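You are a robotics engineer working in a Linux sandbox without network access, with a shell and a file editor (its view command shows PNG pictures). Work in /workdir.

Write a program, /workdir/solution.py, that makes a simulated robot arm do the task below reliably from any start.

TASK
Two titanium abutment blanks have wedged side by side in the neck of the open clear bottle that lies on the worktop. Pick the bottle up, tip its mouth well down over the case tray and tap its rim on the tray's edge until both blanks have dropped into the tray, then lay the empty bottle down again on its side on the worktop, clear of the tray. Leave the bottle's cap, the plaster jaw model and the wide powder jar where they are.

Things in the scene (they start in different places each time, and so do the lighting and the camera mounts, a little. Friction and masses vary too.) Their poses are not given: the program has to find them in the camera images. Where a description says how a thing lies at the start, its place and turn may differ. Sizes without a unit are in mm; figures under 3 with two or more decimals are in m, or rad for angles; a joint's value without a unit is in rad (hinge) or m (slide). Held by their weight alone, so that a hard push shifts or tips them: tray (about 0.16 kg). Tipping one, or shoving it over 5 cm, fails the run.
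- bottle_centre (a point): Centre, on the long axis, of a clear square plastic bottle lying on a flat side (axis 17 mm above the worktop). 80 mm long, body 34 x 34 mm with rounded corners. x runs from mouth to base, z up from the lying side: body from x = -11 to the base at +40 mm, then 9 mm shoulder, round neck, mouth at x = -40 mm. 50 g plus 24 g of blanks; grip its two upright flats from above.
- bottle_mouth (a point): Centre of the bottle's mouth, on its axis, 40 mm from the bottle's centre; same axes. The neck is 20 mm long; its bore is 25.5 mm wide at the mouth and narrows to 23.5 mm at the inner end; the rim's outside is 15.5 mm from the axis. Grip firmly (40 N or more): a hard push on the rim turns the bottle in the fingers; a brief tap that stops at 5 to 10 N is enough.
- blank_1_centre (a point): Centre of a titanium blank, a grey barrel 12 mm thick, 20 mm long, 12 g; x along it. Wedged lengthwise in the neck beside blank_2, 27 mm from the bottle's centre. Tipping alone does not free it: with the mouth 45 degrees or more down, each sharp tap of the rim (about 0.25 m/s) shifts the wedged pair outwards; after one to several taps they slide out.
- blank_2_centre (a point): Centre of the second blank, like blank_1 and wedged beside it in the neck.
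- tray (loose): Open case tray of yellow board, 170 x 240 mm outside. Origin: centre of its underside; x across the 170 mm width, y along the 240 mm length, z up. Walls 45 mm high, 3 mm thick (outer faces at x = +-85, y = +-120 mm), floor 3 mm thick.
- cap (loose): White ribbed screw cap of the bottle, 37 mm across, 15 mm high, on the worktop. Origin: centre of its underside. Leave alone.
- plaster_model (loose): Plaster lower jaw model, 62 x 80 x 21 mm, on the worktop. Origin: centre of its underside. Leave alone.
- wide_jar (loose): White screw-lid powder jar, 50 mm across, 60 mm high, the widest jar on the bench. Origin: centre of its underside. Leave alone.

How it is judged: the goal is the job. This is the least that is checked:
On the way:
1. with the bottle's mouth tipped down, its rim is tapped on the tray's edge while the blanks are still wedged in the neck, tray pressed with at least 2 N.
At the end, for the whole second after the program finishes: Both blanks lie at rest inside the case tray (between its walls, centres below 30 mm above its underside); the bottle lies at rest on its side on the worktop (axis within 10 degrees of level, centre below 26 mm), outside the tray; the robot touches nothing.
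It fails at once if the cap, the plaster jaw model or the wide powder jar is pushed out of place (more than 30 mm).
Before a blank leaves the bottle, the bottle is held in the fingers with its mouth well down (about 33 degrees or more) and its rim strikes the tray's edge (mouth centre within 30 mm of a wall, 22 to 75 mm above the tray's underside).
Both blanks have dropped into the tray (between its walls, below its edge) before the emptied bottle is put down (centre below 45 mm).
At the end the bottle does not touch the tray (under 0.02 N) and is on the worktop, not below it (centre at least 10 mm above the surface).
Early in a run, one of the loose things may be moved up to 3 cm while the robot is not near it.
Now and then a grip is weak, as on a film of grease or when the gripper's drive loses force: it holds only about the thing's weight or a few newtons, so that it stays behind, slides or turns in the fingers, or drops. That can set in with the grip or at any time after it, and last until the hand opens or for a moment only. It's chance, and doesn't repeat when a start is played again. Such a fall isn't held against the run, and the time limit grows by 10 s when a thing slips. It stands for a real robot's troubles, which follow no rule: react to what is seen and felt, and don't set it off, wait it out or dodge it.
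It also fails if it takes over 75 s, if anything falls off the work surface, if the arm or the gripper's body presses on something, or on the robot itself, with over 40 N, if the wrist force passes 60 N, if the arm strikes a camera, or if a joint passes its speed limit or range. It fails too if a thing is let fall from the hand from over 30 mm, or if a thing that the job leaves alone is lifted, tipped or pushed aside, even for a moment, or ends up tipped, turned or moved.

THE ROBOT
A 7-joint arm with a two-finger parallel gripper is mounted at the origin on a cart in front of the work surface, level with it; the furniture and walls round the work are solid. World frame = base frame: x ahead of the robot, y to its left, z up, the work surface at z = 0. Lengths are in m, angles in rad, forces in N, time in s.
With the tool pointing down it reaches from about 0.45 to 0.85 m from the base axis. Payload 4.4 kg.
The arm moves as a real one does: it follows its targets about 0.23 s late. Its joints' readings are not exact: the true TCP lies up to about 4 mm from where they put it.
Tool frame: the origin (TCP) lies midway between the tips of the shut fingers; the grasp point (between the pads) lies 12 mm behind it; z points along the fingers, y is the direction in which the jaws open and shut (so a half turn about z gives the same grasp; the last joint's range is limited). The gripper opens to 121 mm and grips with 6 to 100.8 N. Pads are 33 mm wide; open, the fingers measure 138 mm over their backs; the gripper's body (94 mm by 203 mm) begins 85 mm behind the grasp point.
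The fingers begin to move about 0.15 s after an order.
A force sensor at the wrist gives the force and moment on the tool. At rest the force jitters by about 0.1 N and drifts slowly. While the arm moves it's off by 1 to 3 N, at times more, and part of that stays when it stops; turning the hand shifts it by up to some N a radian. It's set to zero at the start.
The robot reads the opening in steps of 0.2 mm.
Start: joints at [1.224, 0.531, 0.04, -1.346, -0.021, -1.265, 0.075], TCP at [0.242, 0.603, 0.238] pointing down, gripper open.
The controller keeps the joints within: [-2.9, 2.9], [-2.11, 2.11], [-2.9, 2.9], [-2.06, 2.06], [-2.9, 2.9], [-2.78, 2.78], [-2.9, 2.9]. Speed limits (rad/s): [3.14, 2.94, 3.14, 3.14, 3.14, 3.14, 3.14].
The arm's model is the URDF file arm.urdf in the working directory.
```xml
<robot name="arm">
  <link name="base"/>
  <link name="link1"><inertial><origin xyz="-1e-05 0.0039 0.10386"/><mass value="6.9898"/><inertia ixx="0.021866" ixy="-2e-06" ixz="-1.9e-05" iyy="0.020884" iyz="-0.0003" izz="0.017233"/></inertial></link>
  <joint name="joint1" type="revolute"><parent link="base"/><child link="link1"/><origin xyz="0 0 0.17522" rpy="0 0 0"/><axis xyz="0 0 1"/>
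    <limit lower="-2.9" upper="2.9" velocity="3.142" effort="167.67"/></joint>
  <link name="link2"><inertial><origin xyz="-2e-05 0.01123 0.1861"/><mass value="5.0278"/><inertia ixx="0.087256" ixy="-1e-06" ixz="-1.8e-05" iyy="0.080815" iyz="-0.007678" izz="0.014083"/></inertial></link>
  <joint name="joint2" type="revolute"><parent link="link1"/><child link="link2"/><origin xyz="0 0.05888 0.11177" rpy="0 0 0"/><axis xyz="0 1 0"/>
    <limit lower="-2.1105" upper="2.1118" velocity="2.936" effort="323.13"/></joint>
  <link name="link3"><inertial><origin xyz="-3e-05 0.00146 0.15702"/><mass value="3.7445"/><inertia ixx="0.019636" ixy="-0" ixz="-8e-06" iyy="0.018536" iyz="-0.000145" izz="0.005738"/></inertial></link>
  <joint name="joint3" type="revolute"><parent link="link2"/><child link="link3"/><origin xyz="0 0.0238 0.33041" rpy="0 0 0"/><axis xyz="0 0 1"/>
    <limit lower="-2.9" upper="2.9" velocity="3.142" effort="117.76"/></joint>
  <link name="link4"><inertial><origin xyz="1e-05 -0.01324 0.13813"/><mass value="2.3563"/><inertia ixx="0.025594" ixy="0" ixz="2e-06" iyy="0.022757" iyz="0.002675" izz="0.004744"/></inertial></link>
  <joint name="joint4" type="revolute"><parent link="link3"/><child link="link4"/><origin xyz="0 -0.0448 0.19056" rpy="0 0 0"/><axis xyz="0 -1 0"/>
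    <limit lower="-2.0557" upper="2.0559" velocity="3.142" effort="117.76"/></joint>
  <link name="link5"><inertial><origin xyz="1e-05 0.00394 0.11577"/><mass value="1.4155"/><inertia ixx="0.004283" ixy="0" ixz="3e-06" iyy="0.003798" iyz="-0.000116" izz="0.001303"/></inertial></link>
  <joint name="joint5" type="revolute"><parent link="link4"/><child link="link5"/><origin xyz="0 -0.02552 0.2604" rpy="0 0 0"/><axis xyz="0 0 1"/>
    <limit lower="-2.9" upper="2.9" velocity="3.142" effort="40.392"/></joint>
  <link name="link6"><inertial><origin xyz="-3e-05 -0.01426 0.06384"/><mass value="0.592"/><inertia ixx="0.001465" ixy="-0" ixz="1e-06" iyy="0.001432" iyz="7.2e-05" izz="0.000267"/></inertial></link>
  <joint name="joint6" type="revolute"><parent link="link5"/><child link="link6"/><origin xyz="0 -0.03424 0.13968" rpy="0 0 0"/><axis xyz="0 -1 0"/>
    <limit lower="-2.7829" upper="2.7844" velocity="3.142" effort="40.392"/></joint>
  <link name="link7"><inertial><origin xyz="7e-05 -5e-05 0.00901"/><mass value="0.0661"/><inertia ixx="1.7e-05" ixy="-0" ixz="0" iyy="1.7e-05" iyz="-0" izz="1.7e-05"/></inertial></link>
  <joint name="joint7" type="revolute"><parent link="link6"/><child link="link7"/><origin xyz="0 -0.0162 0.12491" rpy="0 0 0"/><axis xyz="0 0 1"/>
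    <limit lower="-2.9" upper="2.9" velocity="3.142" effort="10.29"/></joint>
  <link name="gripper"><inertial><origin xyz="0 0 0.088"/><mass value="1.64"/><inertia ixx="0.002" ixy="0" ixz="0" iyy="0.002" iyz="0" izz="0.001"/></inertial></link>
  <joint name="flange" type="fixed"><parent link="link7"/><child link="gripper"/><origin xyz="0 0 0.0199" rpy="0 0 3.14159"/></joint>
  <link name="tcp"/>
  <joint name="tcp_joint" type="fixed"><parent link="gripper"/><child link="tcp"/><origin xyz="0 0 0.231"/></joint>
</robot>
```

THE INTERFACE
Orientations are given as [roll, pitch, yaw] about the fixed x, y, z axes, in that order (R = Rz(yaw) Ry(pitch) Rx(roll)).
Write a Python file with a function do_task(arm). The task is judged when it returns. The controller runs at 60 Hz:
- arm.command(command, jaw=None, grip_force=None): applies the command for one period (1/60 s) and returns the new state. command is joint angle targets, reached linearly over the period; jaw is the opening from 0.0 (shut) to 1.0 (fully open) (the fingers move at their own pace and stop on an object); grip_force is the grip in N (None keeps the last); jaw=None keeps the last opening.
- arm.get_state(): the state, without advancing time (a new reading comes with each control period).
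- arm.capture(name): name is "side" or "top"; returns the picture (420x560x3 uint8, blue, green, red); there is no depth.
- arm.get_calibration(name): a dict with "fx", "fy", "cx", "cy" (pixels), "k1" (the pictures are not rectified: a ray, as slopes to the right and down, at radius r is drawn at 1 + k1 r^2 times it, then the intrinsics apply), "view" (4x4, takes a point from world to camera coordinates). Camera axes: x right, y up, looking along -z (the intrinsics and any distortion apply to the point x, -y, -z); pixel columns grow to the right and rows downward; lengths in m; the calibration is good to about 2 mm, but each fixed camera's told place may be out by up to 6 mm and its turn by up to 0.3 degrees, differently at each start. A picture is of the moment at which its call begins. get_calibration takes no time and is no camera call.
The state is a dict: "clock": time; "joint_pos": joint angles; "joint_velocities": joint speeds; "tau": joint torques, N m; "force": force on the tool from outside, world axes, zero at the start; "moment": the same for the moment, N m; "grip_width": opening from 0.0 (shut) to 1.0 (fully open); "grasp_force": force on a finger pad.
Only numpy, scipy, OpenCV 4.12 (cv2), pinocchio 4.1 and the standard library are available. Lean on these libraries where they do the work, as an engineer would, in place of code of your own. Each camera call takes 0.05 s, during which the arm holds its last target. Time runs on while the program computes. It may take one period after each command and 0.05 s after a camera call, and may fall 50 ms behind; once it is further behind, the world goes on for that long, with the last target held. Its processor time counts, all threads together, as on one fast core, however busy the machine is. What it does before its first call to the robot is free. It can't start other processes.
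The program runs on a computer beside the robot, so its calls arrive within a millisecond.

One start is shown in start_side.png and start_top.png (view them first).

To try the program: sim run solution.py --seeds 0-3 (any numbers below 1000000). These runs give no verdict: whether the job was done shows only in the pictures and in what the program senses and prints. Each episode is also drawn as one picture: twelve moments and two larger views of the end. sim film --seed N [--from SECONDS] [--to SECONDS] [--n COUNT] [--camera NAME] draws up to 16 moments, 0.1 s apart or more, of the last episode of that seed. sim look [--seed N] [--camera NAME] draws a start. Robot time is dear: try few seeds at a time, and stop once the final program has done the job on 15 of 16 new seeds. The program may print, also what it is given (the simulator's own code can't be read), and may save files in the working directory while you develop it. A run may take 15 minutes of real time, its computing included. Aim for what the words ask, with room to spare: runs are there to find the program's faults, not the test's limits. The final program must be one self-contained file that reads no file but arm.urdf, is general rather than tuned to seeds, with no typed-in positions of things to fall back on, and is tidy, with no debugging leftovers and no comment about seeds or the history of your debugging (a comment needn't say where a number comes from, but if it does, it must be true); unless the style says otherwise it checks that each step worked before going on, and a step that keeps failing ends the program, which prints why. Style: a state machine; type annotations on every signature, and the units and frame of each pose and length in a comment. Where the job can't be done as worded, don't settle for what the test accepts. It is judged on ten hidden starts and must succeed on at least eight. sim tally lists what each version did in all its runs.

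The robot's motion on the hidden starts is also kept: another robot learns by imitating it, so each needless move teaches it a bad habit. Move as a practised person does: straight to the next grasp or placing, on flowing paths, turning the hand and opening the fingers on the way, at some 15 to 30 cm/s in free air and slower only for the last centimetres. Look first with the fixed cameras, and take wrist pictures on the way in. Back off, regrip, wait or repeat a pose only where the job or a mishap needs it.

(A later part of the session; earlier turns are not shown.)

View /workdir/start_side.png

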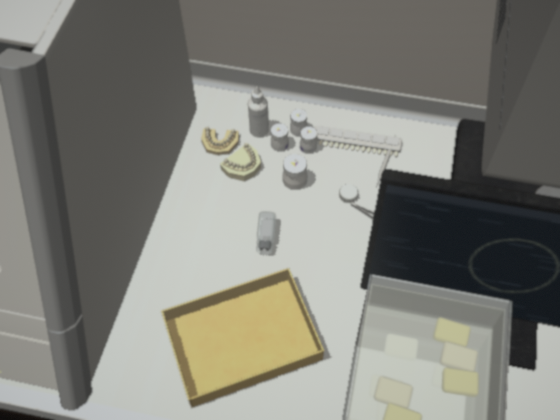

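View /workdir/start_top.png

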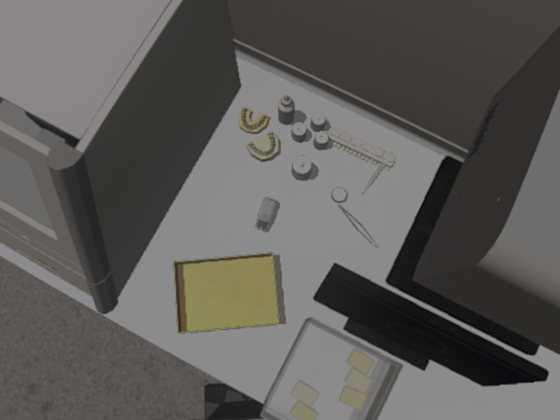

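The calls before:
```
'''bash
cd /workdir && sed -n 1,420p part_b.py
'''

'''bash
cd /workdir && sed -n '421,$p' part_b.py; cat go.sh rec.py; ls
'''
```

```text


def find_bottle(pictures: Sequence[Picture], tray: pin.SE3, loaded: bool) -> pin.SE3:
    """Search the whole worktop, and the tray, for the lying bottle."""
    fits = []
    for guess in bottle_candidates(pictures[-1], loaded, 10):
        guess.translation[2] = lying_height(guess.translation, tray)
        fits.append(fit_lying_bottle(pictures, guess, loaded))
    pose, score = fit_lying_bottle(pictures, max(fits, key=lambda found: found[1])[0], loaded)
    if score < 0.25:
        raise Failure("no bottle in sight")
    return pose


def clutter_distance(pictures: Sequence[Picture], bottle: pin.SE3, tray: pin.SE3) -> Array:
    """For each BenchMap cell, the distance (m) to anything other than the bottle and the tray.

    Drawn onto the worktop's plane, the two pictures agree on shadows but not on raised things.
    """
    side, top = (cv2.GaussianBlur(BenchMap.draw(picture.camera, picture.red, 0.0), (0, 0), 1.3)
                 for picture in pictures)
    difference = side - top
    coded = np.clip(128 + 250 * (difference - np.median(difference)), 0, 255).astype(np.uint8)
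    unexplained = np.abs(coded - cv2.medianBlur(coded, 51).astype(float)) / 250
    slope = cv2.dilate(np.hypot(*gradient(top)), np.ones((3, 3)))
    taken = unexplained > 0.03 + 1.0 * slope
    for picture, (shape, pose) in itertools.product(pictures, ((BOTTLE, bottle), (TRAY, tray))):
        shadow = picture.camera.on_plane(picture.camera.project(apply(pose, shape.vertices)), 0.0)
        taken &= BenchMap.distance_to(shadow) > 0.009
    taken = cv2.morphologyEx(taken.astype(np.uint8), cv2.MORPH_OPEN, np.ones((2, 2)))
    taken = cv2.morphologyEx(taken, cv2.MORPH_CLOSE, np.ones((13, 13)))
    return cv2.distanceTransform(np.pad(1 - taken, 1), cv2.DIST_L2, 3)[1:-1, 1:-1] * BenchMap.CELL


def blanks_score(pictures: Sequence[Picture], bottle: pin.SE3, carried: bool = False) -> float:
    """How well (up to 1) the pictures show the blanks in the neck of a bottle at this pose."""
    return fit(pictures, [BLANKS], bottle, shift_steps(bottle, 0.0008), (3, 1, 1), carried)[1]


def count_blanks(picture: Picture, tray: pin.SE3) -> int:
    """Number of blanks that a picture shows on the tray's floor."""
    cell = 0.0015                                   # m
    xs, ys = (np.arange(-half, half, cell) for half in TRAY_HALF - 1.5 * TRAY_BOARD)
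    floor = np.stack(np.meshgrid(xs, ys, [TRAY_BOARD + 0.006], indexing="ij"), -1)[:, :, 0]
    pixels = picture.camera.project(apply(tray, floor))
    yellow, red = sample(picture.yellow, pixels), sample(picture.red, pixels)
    _, labels, stats, _ = cv2.connectedComponentsWithStats(
        (yellow < np.percentile(yellow, 70) - 0.22).astype(np.uint8))
    count = 0
    for label, (_, _, width, height, area) in enumerate(stats * (1, 1, cell, cell, cell ** 2)):
        if label and min(width, height) > 0.008 and max(width, height) < 0.046 and area > 60e-6:
            if np.median(red[labels == label]) < np.percentile(red, 80) - 0.3:
                count += 2 if area > 330e-6 else 1  # two that touch make one large patch
    return count


# ---------------------------------------------------------------- kinematics

MODEL = pin.buildModelFromUrdf("arm.urdf")
DATA = MODEL.createData()
TCP = MODEL.getFrameId("tcp")
JOINT_RANGE = np.array([2.9, 2.11, 2.9, 2.06, 2.9, 2.78, 2.9]) - 0.08    # rad, with a margin
SWIVEL, SPIN = 2, 6                 # indices of the joints that swing the elbow and turn the hand
SOLVED = [0, 1, 3, 4, 5, 6]         # the joints left free once the elbow's swing is chosen
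READY = np.array([0.2, 1.0, -0.6, -1.3, 0.6, -1.2, 0.0])                 # rad, solver's first guess

# Keep-outs for the fixed furniture, each the points p (m, bench frame) with n.p < d for all
# of its rows (n, d): the milling machine with its sloping front, the bin, monitor and scanner.
FURNITURE = [np.array(planes) for planes in (
    [(0, -1, 0, -0.462), (-0.93, 0, 0.37, -0.170), (0, 0, 1, 0.60)],
    [(0, 1, 0, 0.050), (-1, 0, 0, -0.150), (1, 0, 0, 0.43), (0, 0, 1, 0.30)],
    [(0, 1, 0, 0.052), (-1, 0, 0, -0.440), (1, 0, 0, 0.52), (0, 0, 1, 0.42)],
    [(0, 1, 0, -0.085), (-1, 0, 0, -0.550)])]
CORRIDOR = 0.26                     # m, bench v midway between the machine and the monitor

# Balls round the arm: joint number, centre (m, that joint's frame), radius (m).
ARM_BALLS = [(2, (0, 0.02, 0.16), 0.08), (2, (0, 0.02, 0.24), 0.08), (3, (0, 0, 0), 0.075),
             (3, (0, 0.02, 0.09), 0.06), (4, (0, 0, 0), 0.07), (4, (0, 0.07, 0), 0.07),
             (4, (0, 0.14, 0), 0.07), (4, (0, -0.02, 0.11), 0.055), (4, (0, -0.025, 0.19), 0.055),
             (5, (0, 0, 0), 0.055), (6, (0, 0, 0), 0.04), (6, (0, 0.075, 0), 0.045)]
ARM_RADII = np.array([radius for _, _, radius in ARM_BALLS])
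# Points on the gripper's body and on the bracket at its -x side (m, tool frame).
HAND_POINTS = np.vstack([box((-0.028, 0.028), np.linspace(-0.102, 0.102, 7), (-0.097, -0.22)),
                         box((-0.068,), (-0.015, 0.015), (-0.097, -0.14))])


def tool_pose(joints: Array) -> pin.SE3:
    """Pose of the tool frame for joint angles (rad)."""
    pin.forwardKinematics(MODEL, DATA, joints)
    return pin.updateFramePlacement(MODEL, DATA, TCP).copy()


def solve(goal: pin.SE3, guess: Array) -> Array | None:
    """Joint angles (rad) near the guess, with its elbow swing, that put the tool at the goal."""
    joints = guess.copy()
    for _ in range(30):
        pose = tool_pose(joints)
        error = np.concatenate([goal.translation - pose.translation,
                                pin.log3(goal.rotation @ pose.rotation.T)])
        if error @ error < 1e-9:
            return joints
        jacobian = pin.computeFrameJacobian(MODEL, DATA, joints, TCP, pin.LOCAL_WORLD_ALIGNED)[:, SOLVED]
        step = np.linalg.solve(jacobian.T @ jacobian + 1e-5 * np.eye(6), jacobian.T @ error)
        joints[SOLVED] += step * min(1.0, 0.5 / np.abs(step[:-1]).max())
    return None


def moved_to(joints: Array, position: Array) -> Array:
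    """Joint angles (rad) that put the TCP at a position (m, world) without turning the tool."""
    result = solve(pin.SE3(tool_pose(joints).rotation, position), joints)
    if result is None:
        raise Failure("the path leaves the arm's reach")
    return result


def raised(joints: Array, height: float) -> Array:
    """Joint angles (rad) with the tool higher by `height` (m)."""
    return moved_to(joints, tool_pose(joints).translation + (0.0, 0.0, height))


def arm_centres(joints: Array) -> Array:
    """Centres (m, world) of the ARM_BALLS."""
    pin.forwardKinematics(MODEL, DATA, joints)
    return np.array([DATA.oMi[joint].act(np.array(centre, float)) for joint, centre, _ in ARM_BALLS])


def clearance(joints: Array) -> float:
    """Least distance (m) from the arm and the gripper's body to the furniture."""
    points = np.vstack([arm_centres(joints), apply(tool_pose(joints), HAND_POINTS)]) @ BENCH
    radii = np.concatenate([ARM_RADII, np.zeros(len(HAND_POINTS))])
    outside = (np.maximum(points @ planes[:, :3].T - planes[:, 3], 0.0) for planes in FURNITURE)
    return min(float((np.linalg.norm(gaps, axis=1) - radii).min()) for gaps in outside)


def kept_clear(joints: Array, wanted: float) -> Array:
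    """Joint angles (rad) close by with the wanted clearance (m)."""
    for _ in range(3):
        room = clearance(joints)
        if room > wanted - 0.002:
            break
        slope = np.array([clearance(joints + step) - room for step in 0.01 * np.eye(7)]) / 0.01
        joints = joints + slope * (wanted - room) / (slope @ slope + 0.01)
    return joints


def sight_clearance(joints: Array, camera: Camera, point: Array) -> float:
    """Least distance (m) from the arm to the line from a camera to a point (m, world)."""
    sight = (camera.position - point) / np.linalg.norm(camera.position - point)
    return float((np.linalg.norm(np.cross(arm_centres(joints) - point, sight), axis=1) - ARM_RADII).min())


def first_clear(options: Iterator[tuple[pin.SE3, float]], margin: Callable[[Array], float],
                purpose: str) -> Array:
    """Joint angles (rad) for the first option (tool pose, elbow swing) with a margin (m) of
    20 mm, or else for the one with the largest margin."""
    best, best_margin = None, 0.0
    for pose, swivel in options:
        guess = READY.copy()
        guess[SWIVEL] = swivel
        left = tool_pose(guess).rotation.T @ pose.rotation
        guess[SPIN] = np.arctan2(left[1, 0] - left[0, 1], left[0, 0] + left[1, 1])
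        joints = solve(pose, guess)
        if joints is None:
            continue
        joints[SPIN] = (joints[SPIN] + np.pi) % (2 * np.pi) - np.pi
        if np.all(np.abs(joints) < JOINT_RANGE) and (room := margin(joints)) > best_margin:
            best, best_margin = joints, room
            if room >= 0.02:
                break
    if best is None:
        raise Failure(f"no clear arm posture to {purpose}")
    return best


def by_preference(*choices: dict[float, float]) -> list[tuple[float, ...]]:
    """All combinations of choices, each given as {value: cost}, cheapest first."""
    return sorted(itertools.product(*choices),
                  key=lambda values: sum(costs[value] for costs, value in zip(choices, values)))


# -------------------------------------------------------------------- motion

PERIOD = 1 / 60                         # s
LAG = (0.198, 0.0121, 0.00033)          # s, s^2, s^3: target = q + a q' + b q'' + c q'''
CRUISE = 0.29                           # m/s
JOINT_CRUISE = 2.0                      # rad/s
FREE_AIR_FORCE = 45.0                   # N, more than this on the way is a collision


def with_lead(samples: Array) -> Array:
    """Targets, one per period, that make the lagging arm follow the given samples."""
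    targets, derivative = samples.copy(), samples
    for coefficient in LAG:
        derivative = np.gradient(derivative, PERIOD)
        targets += coefficient * derivative
    return targets


class Mover:
    """Streams a queue of joint positions to the arm, smoothed and with its lag made up for.

    The queue may be replaced or extended at any time without a jump in speed.
    """
    WINDOW = np.pad(np.hanning(27), 2) / np.hanning(27).sum()
    KERNEL = with_lead(WINDOW)

    def __init__(self, arm: Any, watch: Callable[[], None]) -> None:
        self.arm = arm
        self.watch = watch                      # called after every period
        self.state = arm.get_state()
        self.jaw = 1.0                          # opening, 0 to 1
        self.grip_force = GRIP_FORCE            # N
        self.queue: deque[Array] = deque()      # rad
        self.rest_at(self.state["joint_pos"])

    def rest_at(self, joints: Array) -> None:
        """Drop the queued motion and hold these joint angles (rad)."""
        self.queue.clear()
        self.recent = np.tile(joints, (len(self.KERNEL), 1))    # rad, newest first
        self.settling = 0                                       # periods until at rest

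    @property
    def end(self) -> Array:
        """Joint angles (rad) at which the queued motion ends."""
        return self.queue[-1] if self.queue else self.recent[0]

    @property
    def tool(self) -> pin.SE3:
        """Measured pose of the tool frame."""
        return tool_pose(self.state["joint_pos"])

    def send(self, joints: Array) -> None:
        """Command joint angles (rad) for one period."""
        self.state = self.arm.command(joints, jaw=self.jaw, grip_force=self.grip_force)

    def step(self) -> None:
        """Advance one period, catching up on the few spent in a camera call."""
        missed = round((self.arm.get_state()["clock"] - self.state["clock"]) / PERIOD)
        for _ in range(1 + min(missed, 3)):
            self.settling = len(self.KERNEL) if self.queue else max(self.settling - 1, 0)
            self.recent = np.vstack([self.queue.popleft() if self.queue else self.recent[0],
                                     self.recent[:-1]])
        self.send(self.KERNEL @ self.recent)
        if np.linalg.norm(self.state["force"]) > FREE_AIR_FORCE:
            self.halt(self.state["joint_pos"])
            raise Failure("the hand ran into something")
        self.watch()

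    def run(self, early: float = 0.0) -> None:
        """Play the queued motion until `early` (s) before its end."""
        while (len(self.queue) + (len(self.KERNEL) if self.queue else self.settling)) * PERIOD > early:
            self.step()

    def run_until(self, done: Callable[[], bool], timeout: float) -> bool:
        """Keep going until a condition holds, for at most `timeout` (s)."""
        for _ in range(round(timeout / PERIOD)):
            self.step()
            if done():
                return True
        return False

    def halt(self, joints: Array) -> float:
        """Brake at once and head for joint angles (rad) close by.
        Returns the greatest upward force (N) read while braking."""
        braking = joints - 0.12 * self.state["joint_velocities"]
        peak = self.state["force"][2]
        for _ in range(4):
            self.send(braking)
            peak = max(peak, self.state["force"][2])
        self.rest_at(joints)
        return float(peak)

    def add(self, waypoints: Sequence[Array], speed: float) -> None:
        """Queue a motion through joint angles (rad) at a TCP speed (m/s)."""
        path = np.array([self.end, *waypoints])
        places = np.array([tool_pose(joints).translation for joints in path])
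        spans = np.maximum(np.linalg.norm(np.diff(places, axis=0), axis=1) / speed,
                           np.abs(np.diff(path, axis=0)).max(1) / JOINT_CRUISE)
        times = np.concatenate([[0.0], np.cumsum(spans + 1e-6)])
        ticks = np.linspace(0.0, times[-1], max(round(times[-1] / PERIOD), 1) + 1)[1:]
        self.queue.extend(np.transpose([np.interp(ticks, times, joint) for joint in path.T]))

    def add_curve(self, goal: Array, guides: Sequence[Array], turning: tuple[float, float]) -> None:
        """Queue a Bezier curve of the TCP, shaped by guide points (m, world), to the goal (rad).
        The hand turns between the two fractions of the way given as `turning`."""
        start = self.end
        ends = tool_pose(start).translation, tool_pose(goal).translation
        room_at_start, room_at_goal = clearance(start), clearance(goal)
        waypoints = []
        for fraction in np.linspace(0.0, 1.0, 21)[1:]:
            points = np.array([ends[0], *guides, ends[1]])
            while len(points) > 1:
                points = points[:-1] + fraction * np.diff(points, axis=0)
            turned = np.interp(fraction, turning, (0.0, 1.0))
            room = min(0.03, room_at_start + 0.05 * fraction, room_at_goal + 0.05 * (1 - fraction))
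            waypoints.append(kept_clear(moved_to(start + turned * (goal - start), points[0]), room))
        self.add(waypoints, CRUISE)

    def feel_down(self, below: float, force: float) -> float | None:
        """Play the queued descent. Once the TCP is under the height `below` (m), break off if the
        upward force jumps by `force` (N), and return the reading (N) from before the jump."""
        history = deque([self.state["force"][2]] * 12, maxlen=12)
        while self.queue or self.settling > 9:
            self.step()
            before = float(np.median(history))
            if self.state["force"][2] - before > force and self.tool.translation[2] < below:
                return before
            history.append(self.state["force"][2])
        return None


# ------------------------------------------------------------------- the job

GRIP_FORCE = 80.0                   # N
LIGHT_GRIP = 10.0                   # N, lets the bottle settle on the worktop
OPENING = (0.048, 0.060)            # m, between the pads: least and most, as room allows
GRIP_AT = np.array([0.007, 0.0, 0.002])     # m, bottle frame: where the grasp point goes
TILTS = {64.0: 0, 58.0: 3, 52.0: 6}         # degrees of the mouth below level, and their costs
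RIM_OVERHANG = 0.0065               # m, aimed from the wall's middle out to the rim's lowest point
HOVER = 0.030                       # m, from the tray's edge up to the rim between taps
TAP_SPEEDS = (0.26, 0.28, 0.31, 0.34)       # m/s, top speed of the first and later taps
TAP_DEPTH = 0.0045                  # m, aimed past the edge so that the edge stops the rim


class State(Enum):
    LOOK = auto()       # find the tray and the bottle
    REACH = auto()      # bring the open fingers down round the bottle
    GRIP = auto()
    CARRY = auto()      # take it to the tray's near wall, tipping it on the way
    AIM = auto()        # look at the bottle in the hand, its neck and the tray
    TOUCH = auto()      # a first light tap, which finds the height of the edge
    TAP = auto()
    LAY = auto()        # put the bottle on the worktop and let go
    CHECK = auto()      # see how things lie
    WITHDRAW = auto()   # clear the cameras' view of a lost bottle
    DONE = auto()


class Mishap(Exception):
    """Something went wrong that the given state can put right."""

    def __init__(self, reason: str, remedy: State) -> None:
        super().__init__(reason)
        self.remedy = remedy


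def up(height: float) -> Array:
    """A shift (m, world) straight up."""
    return np.array([0.0, 0.0, height])


def level_with(point: Array, height: float) -> Array:
    """The point (m, world) over or under the given one at z = height."""
    return np.array([point[0], point[1], height])


def squared(in_hand: pin.SE3) -> pin.SE3:
    """The bottle (tool frame) once the closing pads have centred it and lined up its flats."""
    pitch = np.arctan2(-in_hand.rotation[2, 0], in_hand.rotation[0, 0])
    return pin.SE3(turn("y", pitch) @ turn("x", np.pi), in_hand.translation * (1, 0, 1))


def lowest_on_rim(bottle: pin.SE3) -> Array:
    """Lowest point (m, world) of the rim of a tipped bottle."""
    axis = bottle.rotation[:, 0]
    down = axis * axis[2] - up(1.0)
    return bottle.act(MOUTH) + RIM_RADIUS * down / np.linalg.norm(down)


class Job:
    """The state machine. Each state is a method that returns the next state."""
    VISITS = {State.AIM: 24, State.TAP: 12, State.TOUCH: 8}     # other states get 5

    def __init__(self, arm: Any) -> None:
        self.arm = arm
        self.mover = Mover(arm, self.watch_grip)
        self.cameras = {name: Camera(arm.get_calibration(name)) for name in ("side", "top")}
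        self.tray: pin.SE3 | None = None        # world
        self.bottle = pin.SE3.Identity()        # world, as it last lay
        self.in_hand = pin.SE3.Identity()       # bottle in the tool frame, as gripped
        self.seen: pin.SE3 | None = None        # the same, as the cameras see it over the tray
        self.full_neck = 0.0                    # blanks_score when it was first seen there
        self.clutter = np.zeros(0)              # m, see clutter_distance
        self.loaded = True                      # the blanks are still in the neck
        self.holding = False
        self.slipped = False                    # the bottle may sit anyhow in the fingers
        self.weak_time = 0.0                    # s, for which the grip has been weak
        self.along = 0.0                        # m, tray frame: y of the spot to tap
        self.overhang = RIM_OVERHANG            # m
        self.edge: Array | None = None          # rad, joints with the rim touching the edge
        self.taps = 0

    def run(self) -> None:
        """Run to the end; raises Failure if a step cannot be done."""
        state, visits = State.LOOK, dict.fromkeys(State, 0)
        while state is not State.DONE:
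            visits[state] += 1
            if visits[state] > self.VISITS.get(state, 5):
                raise Failure(f"step {state.name} keeps failing")
            try:
                state = getattr(self, state.name.lower())()
            except Mishap as mishap:
                print(f"{self.mover.state['clock']:.1f} s, {state.name}: {mishap}")
                self.mover.queue.clear()
                state = mishap.remedy

    # -- sensing

    @property
    def width(self) -> float:
        """Measured opening (m) of the fingers."""
        return self.mover.state["grip_width"] * JAW_STROKE

    def pictures(self) -> list[Picture]:
        """A picture from each camera, the top one last; any queued motion goes on meanwhile."""
        pictures = []
        for name, camera in self.cameras.items():
            self.mover.step()
            pictures.append(Picture(camera, self.arm.capture(name), self.mover.tool))
        return pictures
```

```text

    def slip(self, reason: str) -> Mishap:
        """The mishap of an unsure hold, put right by laying the bottle down to grip it afresh."""
        self.slipped = True
        return Mishap(reason, State.LAY)

    def watch_grip(self) -> None:
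        """Raise a Mishap if the held bottle is gone, or the grip is too weak to tap with."""
        if not self.holding:
            return
        if self.width < 0.026:
            self.holding = False
            raise Mishap("the bottle has left the fingers", State.WITHDRAW)
        weak = self.mover.state["grasp_force"] < GRIP_FORCE / 3
        self.weak_time = self.weak_time + PERIOD if weak else 0.0
        if self.weak_time > 0.5 and self.loaded and not self.slipped:
            raise self.slip("the grip has gone weak")

    def sight_turned(self, pictures: Sequence[Picture], angle: float) -> tuple[pin.SE3, float]:
        """Pose (tool frame) and score of the loaded bottle, supposing that it has turned between
        the pads by `angle` (rad, mouth down)."""
        tool = pictures[-1].tool
        pivot = pin.SE3(np.eye(3), GRASP_POINT)
        guess = tool * pivot * pin.SE3(turn("y", angle), np.zeros(3)) * pivot.inverse() * self.in_hand
        pose, score = fit(pictures, [BOTTLE, BLANKS], guess, shift_steps(tool, 0.002), (7, 5, 6), True)
        return tool.inverse() * pose, score

    def take_first_sight(self, pictures: Sequence[Picture]) -> None:
        """Learn where the cameras see the held bottle; raise a Mishap if it has slipped."""
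        seen, score = self.sight_turned(pictures, 0.0)
        turned = max(self.sight_turned(pictures, angle)[1] for angle in (0.3, 0.7))
        shift = np.linalg.norm(seen.translation - self.in_hand.translation)
        print("first %.2f turned %.2f shift %.1f" % (score, turned, 1e3 * shift))
        if score < 0.36 or turned > score + 0.035 or shift > 0.02:
            raise self.slip("the bottle has shifted in the fingers")
        self.seen = seen
        self.full_neck = blanks_score(pictures, pictures[-1].tool * seen, True)

    def blanks_in_neck(self, pictures: Sequence[Picture]) -> bool:
        """Whether the blanks show as at first sight; raises a Mishap if the bottle has slipped."""
        tool = pictures[-1].tool
        print("neck %.2f of %.2f" % (blanks_score(pictures, tool * self.seen, True), self.full_neck))
        if blanks_score(pictures, tool * self.seen, True) > 0.78 * self.full_neck:
            return True
        _, score = fit(pictures, [BLANKS], tool * self.seen, shift_steps(tool, 0.003), (7, 1, 7), True)
        print("elsewhere %.2f" % score)
        if score > 0.85 * self.full_neck:
            raise self.slip("the bottle has shifted in the fingers")
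        return False

    # -- postures

    def rim_target(self, along: float, height: float) -> Array:
        """Where the rim goes (m, world): at y = along (m, tray frame), `height` (m) over the edge."""
        across = -TRAY_HALF[0] + TRAY_BOARD / 2 - self.overhang
        return self.tray.act(np.array([across, along, TRAY_HEIGHT + height]))

    def opening(self) -> float:
        """Opening (m) that leaves the fingers as far from the neighbours as from the bottle."""
        pads = apply(self.bottle, box((-0.010, 0.007, 0.024), (-BOTTLE_HALF_WIDTH, BOTTLE_HALF_WIDTH), (0.0,)))
        to_walls = np.abs((np.abs(apply(self.tray.inverse(), pads)[:, :2]) - TRAY_HALF).max(1))
        gap = min(sample(self.clutter, BenchMap.cells(pads)[None]).min() - 0.004, to_walls.min())
        return float(np.clip(2 * BOTTLE_HALF_WIDTH + gap - FINGER_THICKNESS, OPENING[0] + 0.004, OPENING[1]))

    def grasp_joints(self) -> Array:
        """Joint angles (rad) for the grasp. Where there is room, the fingers slant a little
        towards the mouth, so that the hand has less far to tip."""
        def options() -> Iterator[tuple[pin.SE3, float]]:
            for pitch, roll, swivel in by_preference(
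                    {14: 0, 7: 1.5, 0: 3, -8: 6, -15: 9, 28: 11, -28: 12, 42: 15, -42: 15},
                    {0: 0, 4: 1.2, -4: 1.2, 8: 3, -8: 3},
                    {-0.5: 0, -0.2: 0.7, -0.8: 2, 0.15: 3}):
                rotation = (self.bottle.rotation @ turn("x", np.radians(roll))
                            @ turn("y", np.radians(pitch)) @ turn("x", np.pi))
                tips = box((-0.008, 0.008), (-0.035, 0.035), -GRASP_POINT[2:]) @ rotation.T
                point = self.bottle.act(GRIP_AT) + up(max(GRASP_POINT[2] - tips[:, 2].min(), 0.0))
                yield pin.SE3(rotation, point - rotation @ GRASP_POINT), swivel

        return first_clear(options(), clearance, "grasp the bottle")

    def hover_joints(self) -> Array:
        """Joint angles (rad) that hold the tipped bottle over the near wall, in both cameras' view.
        The mouth points away from the robot: the other way round, the wrist cannot reach."""
        def options() -> Iterator[tuple[pin.SE3, float]]:
            for tilt, along, skew, roll, swivel in by_preference(
                    TILTS, {0.0: 0, -0.025: 0.3, 0.025: 0.5, -0.05: 1, 0.05: 1.2},
                    {0: 0, 10: 0.6, 20: 2}, {0: 0.1, -8: 0, -16: 0.2, -24: 0.6},
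                    {-0.7: 0, -0.85: 0.8, -0.55: 0.8}):
                rotation = (turn("z", yaw_of(self.tray) + np.radians(skew) + np.pi)
                            @ turn("y", -np.radians(tilt)) @ turn("x", np.radians(roll)))
                bottle = pin.SE3(rotation, np.zeros(3))
                bottle.translation = self.rim_target(along, HOVER) - lowest_on_rim(bottle)
                yield bottle * self.in_hand.inverse(), swivel

        def margin(joints: Array) -> float:
            tool = tool_pose(joints)
            centre = (tool * self.in_hand).translation
            hand = apply(self.tray.inverse() * tool, HAND_POINTS)
            over_floor = np.all(np.abs(hand[:, :2]) < TRAY_HALF - 0.025, axis=1)
            return min(clearance(joints) - 0.010,
                       (hand[:, 2] - HOVER - np.where(over_floor, 0.015, TRAY_HEIGHT)).min(),
                       *(sight_clearance(joints, camera, centre) for camera in self.cameras.values()))

        return first_clear(options(), margin, "tap the bottle")

    def laying_joints(self) -> Array:
        """Joint angles (rad) that lay the bottle on a free patch of worktop behind the tray."""
        swivel = -0.6
        from_tray = BenchMap.distance_to(apply(self.tray, TRAY.vertices))
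        room = np.minimum(np.minimum(self.clutter, 1.25 * from_tray), 0.045)
        centres = BenchMap.POINTS[::5, ::5].reshape(-1, 3) + up(BOTTLE_HALF_WIDTH)
        centres = centres[apply(self.tray.inverse(), centres)[:, 0] > TRAY_HALF[0]]
        extent = np.vstack([box(np.linspace(-0.04, 0.04, 5), (-0.017, 0.0, 0.017), (0.0,)),
                            box((-0.01, 0.024), (-0.036, 0.036), (0.0,))])     # bottle and fingers
        travel = np.linalg.norm(centres - self.mover.tool.translation, axis=1)
        off_middle = np.abs((centres @ BENCH)[:, 1] - CORRIDOR)
        spin = self.mover.end[SPIN]
        spins = sorted(np.linspace(-2.4, 2.4, 13), key=lambda other: abs(other - spin))[:3]
        yaws = 0.75 * swivel - np.array(spins)      # roughly, with the tool pointing down
        merit = np.array([
            sample(room, BenchMap.cells(centres[:, None] + extent @ turn("z", yaw).T)).min(1)
            - 0.04 * travel - 0.03 * off_middle - 0.002 * rank for rank, yaw in enumerate(yaws)])

        def options() -> Iterator[tuple[pin.SE3, float]]:
            for index in np.argsort(-merit, axis=None)[:200]:
                which, centre = np.unravel_index(index, merit.shape)
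                yield planar_pose(*centres[centre], yaws[which]) * self.in_hand.inverse(), swivel

        return first_clear(options(), clearance, "lay the bottle down")

    # -- states

    def look(self) -> State:
        pictures = self.pictures()
        first = self.tray is None
        self.tray = find_tray(pictures) if first else track_tray(pictures, self.tray)
        self.bottle = find_bottle(pictures, self.tray, self.loaded)
        if first:
            self.clutter = clutter_distance(pictures, self.bottle, self.tray)
            return State.REACH
        return self.appraise(pictures)

    def reach(self) -> State:
        mover = self.mover
        grasp = self.grasp_joints()
        above = raised(grasp, 0.065)
        start, goal = tool_pose(mover.end).translation, tool_pose(above).translation
        guides = [goal + up(0.07)]
        if (start @ BENCH)[1] > 0.42:               # in front of the machine: go round its corner
            guides = [BENCH @ (0.17, 0.40, 0.24), BENCH @ (0.33, CORRIDOR - 0.03, 0.20), *guides]
        mover.jaw, mover.grip_force = self.opening() / JAW_STROKE, GRIP_FORCE
        mover.add_curve(above, guides, (0.1, 0.9))
        mover.add([raised(grasp, 0.04)], 0.18)
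        mover.add([grasp], 0.085)
        mover.run(early=1.5)
        self.tray = track_tray(self.pictures(), self.tray)
        mover.jaw = self.opening() / JAW_STROKE
        if mover.feel_down(tool_pose(above).translation[2], 6.0) is not None:
            mover.halt(raised(mover.state["joint_pos"], 0.01))
            raise Mishap("a finger came down on something", State.WITHDRAW)
        return State.GRIP

    def grip(self) -> State:
        mover = self.mover
        mover.jaw = 0.0
        firm = mover.run_until(lambda: mover.state["grasp_force"] > 0.75 * GRIP_FORCE, 0.8)
        if abs(self.width - 2 * BOTTLE_HALF_WIDTH) > 0.005:
            raise Mishap("the fingers did not close on the bottle's flats", State.WITHDRAW)
        if not firm:
            self.let_go()
            raise Mishap("the grip is weak", State.GRIP)
        self.in_hand = squared(mover.tool.inverse() * self.bottle)
        self.holding, self.slipped, self.seen, self.edge = True, False, None, None
        return State.CARRY if self.loaded else State.LAY

    def carry(self) -> State:
        mover = self.mover
        hover = self.hover_joints()
        self.along = self.tray.actInv(lowest_on_rim(tool_pose(hover) * self.in_hand))[1]
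        start, goal = tool_pose(mover.end).translation, tool_pose(hover).translation
        middle = BENCH @ (((start + goal) @ BENCH)[0] / 2, CORRIDOR, 0.14)
        mover.add_curve(hover, [level_with(start, 0.15), middle, goal + (0.03, 0.0, 0.03)], (0.15, 0.95))
        mover.run(early=0.2)
        return State.AIM

    def aim(self) -> State:
        pictures = self.pictures()
        self.tray = track_tray(pictures, self.tray)
        if self.seen is None:
            self.take_first_sight(pictures)
        elif not self.blanks_in_neck(pictures):
            self.loaded = False
            return State.LAY
        if self.weak_time > 0.0:
            raise self.slip("the grip is too weak to tap with")
        if self.edge is None:
            return State.TOUCH
        off = self.rim_target(self.along, 0.0) - lowest_on_rim(tool_pose(self.edge) * self.seen)
        print("off %.1f" % (1e3 * off @ self.tray.rotation[:, 0]))
        return State.TAP if abs(off @ self.tray.rotation[:, 0]) < 0.003 else State.TOUCH

    def touch(self) -> State:
        mover = self.mover
        tool = tool_pose(mover.end)
        goal = tool.translation + self.rim_target(self.along, 0.0) - lowest_on_rim(tool * self.seen)
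        expected = moved_to(mover.end, goal)
        if clearance(expected) < 0.004 or abs(expected[SPIN]) > JOINT_RANGE[SPIN] + 0.05:
            raise Mishap("the tray has moved too far for this posture", State.CARRY)
        mover.add([raised(expected, 0.012), raised(expected, 0.003)], 0.11)
        mover.add([raised(expected, -0.014)], 0.03)
        unloaded = mover.feel_down(goal[2] + 0.006, 2.0)
        contact = mover.state["joint_pos"]
        pressed = mover.halt(raised(contact, HOVER))
        mover.run_until(lambda: mover.tool.translation[2] > tool_pose(contact).translation[2] + HOVER / 2, 0.5)
        print("touch %.1f" % (1e3 * (tool_pose(contact).translation[2] - goal[2])), unloaded and pressed - unloaded)
        if unloaded is None or pressed - unloaded < 4.5:
            self.edge = None
            self.overhang = min(self.overhang + 0.002, RIM_OVERHANG + 0.004)
            raise Mishap("the rim did not meet the edge squarely", State.AIM)
        self.edge = contact
        return State.AIM

    def tap(self) -> State:
        mover = self.mover
        hover = raised(self.edge, HOVER)
        stroke = HOVER + TAP_DEPTH
        spread = stroke * np.exp(-0.5) / TAP_SPEEDS[min(self.taps, len(TAP_SPEEDS) - 1)]    # s
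        times = np.arange(-4 * spread, 4 * spread, PERIOD)
        readings = []
        for dip in with_lead(stroke * np.exp(-0.5 * (times / spread) ** 2)):
            mover.send(hover + (self.edge - hover) * dip / HOVER)
            readings.append((mover.tool.translation[2], mover.state["force"][2]))
        self.taps += 1
        heights, forces = np.transpose(readings)
        if forces[heights < heights.min() + 0.002].max() < forces[0]:
            self.edge = None
            raise Mishap("the tap met no resistance", State.AIM)
        return State.AIM

    def lay(self) -> State:
        mover = self.mover
        down = self.laying_joints()
        lying = tool_pose(down) * self.in_hand
        start, end = tool_pose(mover.end).translation, tool_pose(down).translation
        # A bottle that may hang from the fingers is drawn down backwards, which lays it flat.
        run_in = end + up(0.04) - (0.04 * lying.rotation[:, 0] if self.slipped else 0.0)
        if self.tray.actInv(start)[0] < TRAY_HALF[0] + 0.03:
            guides = [level_with(start, 0.135), level_with(run_in, 0.125)]
        else:
            guides = [level_with(start, max(start[2], run_in[2]))]
        mover.add_curve(moved_to(down, run_in), guides, (0.05, 0.9))
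        transit = len(mover.queue)
        mover.add([raised(down, 0.003)], 0.06 if self.slipped else 0.15)
        mover.add([raised(down, -0.007)], 0.02)
        mover.run(early=(len(mover.queue) - transit) * PERIOD + 0.3)
        mover.grip_force = LIGHT_GRIP
        if mover.feel_down(end[2] + 0.012, 6.0 if self.slipped else 2.5) is None:
            self.slipped = True                     # it gave way in the fingers; CHECK will tell
        print("lay %.1f" % (1e3 * (mover.tool.translation[2] - end[2])))
        self.holding, self.bottle = False, lying
        mover.jaw = self.opening() / JAW_STROKE
        mover.halt(mover.state["joint_pos"])
        self.let_go()
        self.lift_clear()
        return State.CHECK

    def let_go(self) -> None:
        """Open the fingers and wait until they are clear of the bottle."""
        self.mover.jaw = self.opening() / JAW_STROKE
        if not self.mover.run_until(lambda: self.width > 2 * BOTTLE_HALF_WIDTH + 0.005, 1.5):
            raise Failure("the fingers do not open")

    def lift_clear(self) -> None:
        """Take the open hand up and out of the cameras' view of the bottle and the tray."""
        tool = tool_pose(self.mover.end)
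        upright = pin.SE3(turn("z", yaw_of(tool)) @ turn("x", np.pi),
                          tool.translation + BENCH @ (0.04, 0.0, 0.125))
        away = solve(upright, self.mover.end)
        if away is None:
            raise Failure("the hand cannot be lifted clear")
        self.mover.add_curve(kept_clear(away, 0.025), [tool.translation + up(0.11)], (0.2, 1.0))
        self.mover.run(early=0.2)

    def check(self) -> State:
        pictures = self.pictures()
        self.tray = track_tray(pictures, self.tray)
        bottle, score = fit(pictures, [BOTTLE, BOTTLE_TINT] + [BLANKS] * self.loaded, self.bottle,
                            planar_steps(0.0025, 0.05), (7, 7, 4))
        print("check %.2f" % score, (1e3 * self.bottle.actInv(bottle.translation)).round(1), "blanks %.2f" % blanks_score(pictures, bottle))
        if score < 0.1:
            raise Mishap("the bottle is not seen where it was laid", State.WITHDRAW)
        self.bottle = bottle
        return self.appraise(pictures)

    def appraise(self, pictures: Sequence[Picture]) -> State:
        """With the bottle lying at its known pose: take it up again, or is the job done?"""
        in_tray = max(count_blanks(picture, self.tray) for picture in pictures)
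        self.loaded = in_tray == 0 and blanks_score(pictures, self.bottle) > 0.3
        outline_points = apply(self.tray.inverse() * self.bottle, BOTTLE.vertices)
        by_tray = (np.abs(outline_points[:, :2]) - TRAY_HALF).max(1).min() < 0.003
        if self.loaded or by_tray:
            return State.REACH
        print(f"bottle empty and laid down after {self.taps} sharp tap(s); "
              f"{in_tray} of the 2 blanks in view in the tray")
        return State.DONE

    def withdraw(self) -> State:
        mover = self.mover
        mover.jaw = OPENING[1] / JAW_STROKE
        lookout = solve(pin.SE3(turn("z", 1.0) @ turn("x", np.pi), BENCH @ (0.04, 0.50, 0.24)),
                        READY * (5, 1, 0, 1, 0, 1, 0))
        start = tool_pose(mover.end).translation
        mover.add_curve(lookout, [level_with(start, 0.25), BENCH @ (0.33, CORRIDOR, 0.24),
                                  BENCH @ (0.17, 0.40, 0.24)], (0.15, 0.9))
        mover.run(early=0.2)
        return State.LOOK


def do_task(arm: Any) -> None:
    """Do the job, or print why it could not be done."""
    try:
        Job(arm).run()
    except Failure as failure:
        print(f"stopped: {failure}")
#!/bin/bash
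# go.sh seeds tag [fault file]
cat part_a.py part_b.py > solution.py
if [ -n "$3" ]; then (cat solution.py; sed -e "/#FAULT/r $3" rec.py) > dev.py; else cat solution.py rec.py > dev.py; fi
sim run dev.py --seeds $1 > run.log
python - "$2" <<'P'
import re,os,sys
seed=None
for l in open('run.log'):
    m=re.match(r'seed (\d+):',l)
    if m: seed=m[1]
    m=re.search(r'data/r_\d+.pkl',l)
    if m: os.rename(m[0],f'data/{sys.argv[1]}_{seed}.pkl')
    elif 'printed:' not in l: print(l.rstrip().replace("(forces smoothed over 0.04 s; joint_speed as a share of its limit)",""))
P


_do=do_task
def do_task(arm):
    import pickle,time,traceback
    class Rec:
        def __init__(s): s.log=[];s.pics=[];s.ev=[]
        def command(s,q,jaw=None,grip_force=None):
            jaw,grip_force=s.fault(jaw,grip_force)
            st=arm.command(q,jaw=jaw,grip_force=grip_force);s.log.append((np.array(q),st));return st
        def fault(s,j,g): return j,g
        def get_state(s): return arm.get_state()
        def get_calibration(s,n): return arm.get_calibration(n)
        def capture(s,n):
            st=arm.get_state();im=arm.capture(n);j=s.job
            s.pics.append(dict(name=n,state=st,im=im,step=s.ev[-1][1],taps=j.taps,in_hand=j.in_hand.homogeneous.copy(),bottle=j.bottle.homogeneous.copy(),tray=None if j.tray is None else j.tray.homogeneous.copy(),view=j.cameras[n].view.copy()));return im
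    r=Rec()
    #FAULT
    def wrap(n):
        f=getattr(Job,n)
        def g(self):
            r.job=self;r.ev.append((round(self.mover.state['clock'],1),n,len(r.log)));return f(self)
        setattr(Job,n,g)
    for st in State:
        if st is not State.DONE: wrap(st.name.lower())
    try: _do(r)
    except Exception: traceback.print_exc()
    print(' '.join('%s@%s'%(e[1],e[0]) for e in r.ev))
    t=np.array([s['clock'] for _,s in r.log]);d=np.diff(t);print('stalls',[(round(float(t[i]),1),round(float(d[i]),2)) for i in np.where(d>.075)[0]])
    f='data/r_%d.pkl'%time.time_ns();pickle.dump(dict(log=r.log,pics=r.pics,ev=r.ev,cal={n:arm.get_calibration(n) for n in('side','top')}),open(f,'wb'));print(f)
arm.urdf
cam.py
crop.py
data
dbg.py
dev.py
e1.py
e2.py
g1.py
gap.py
go.sh
id1.py
id2.py
k1.py
k2.py
kin.py
mont.py
o.py
o2.py
o3.py
o4.py
o5.py
o6.py
p2.py
part_a.py
part_b.py
pics
pl.py
probe.log
probe.py
rec.py
run.log
sh.py
solution.py
start_side.png
start_top.png
t1.py
ta.py
taps.py
tp.log
tp.py
ts.py
tt.py
tv.py
v1.py
vc.py
vw.py
```

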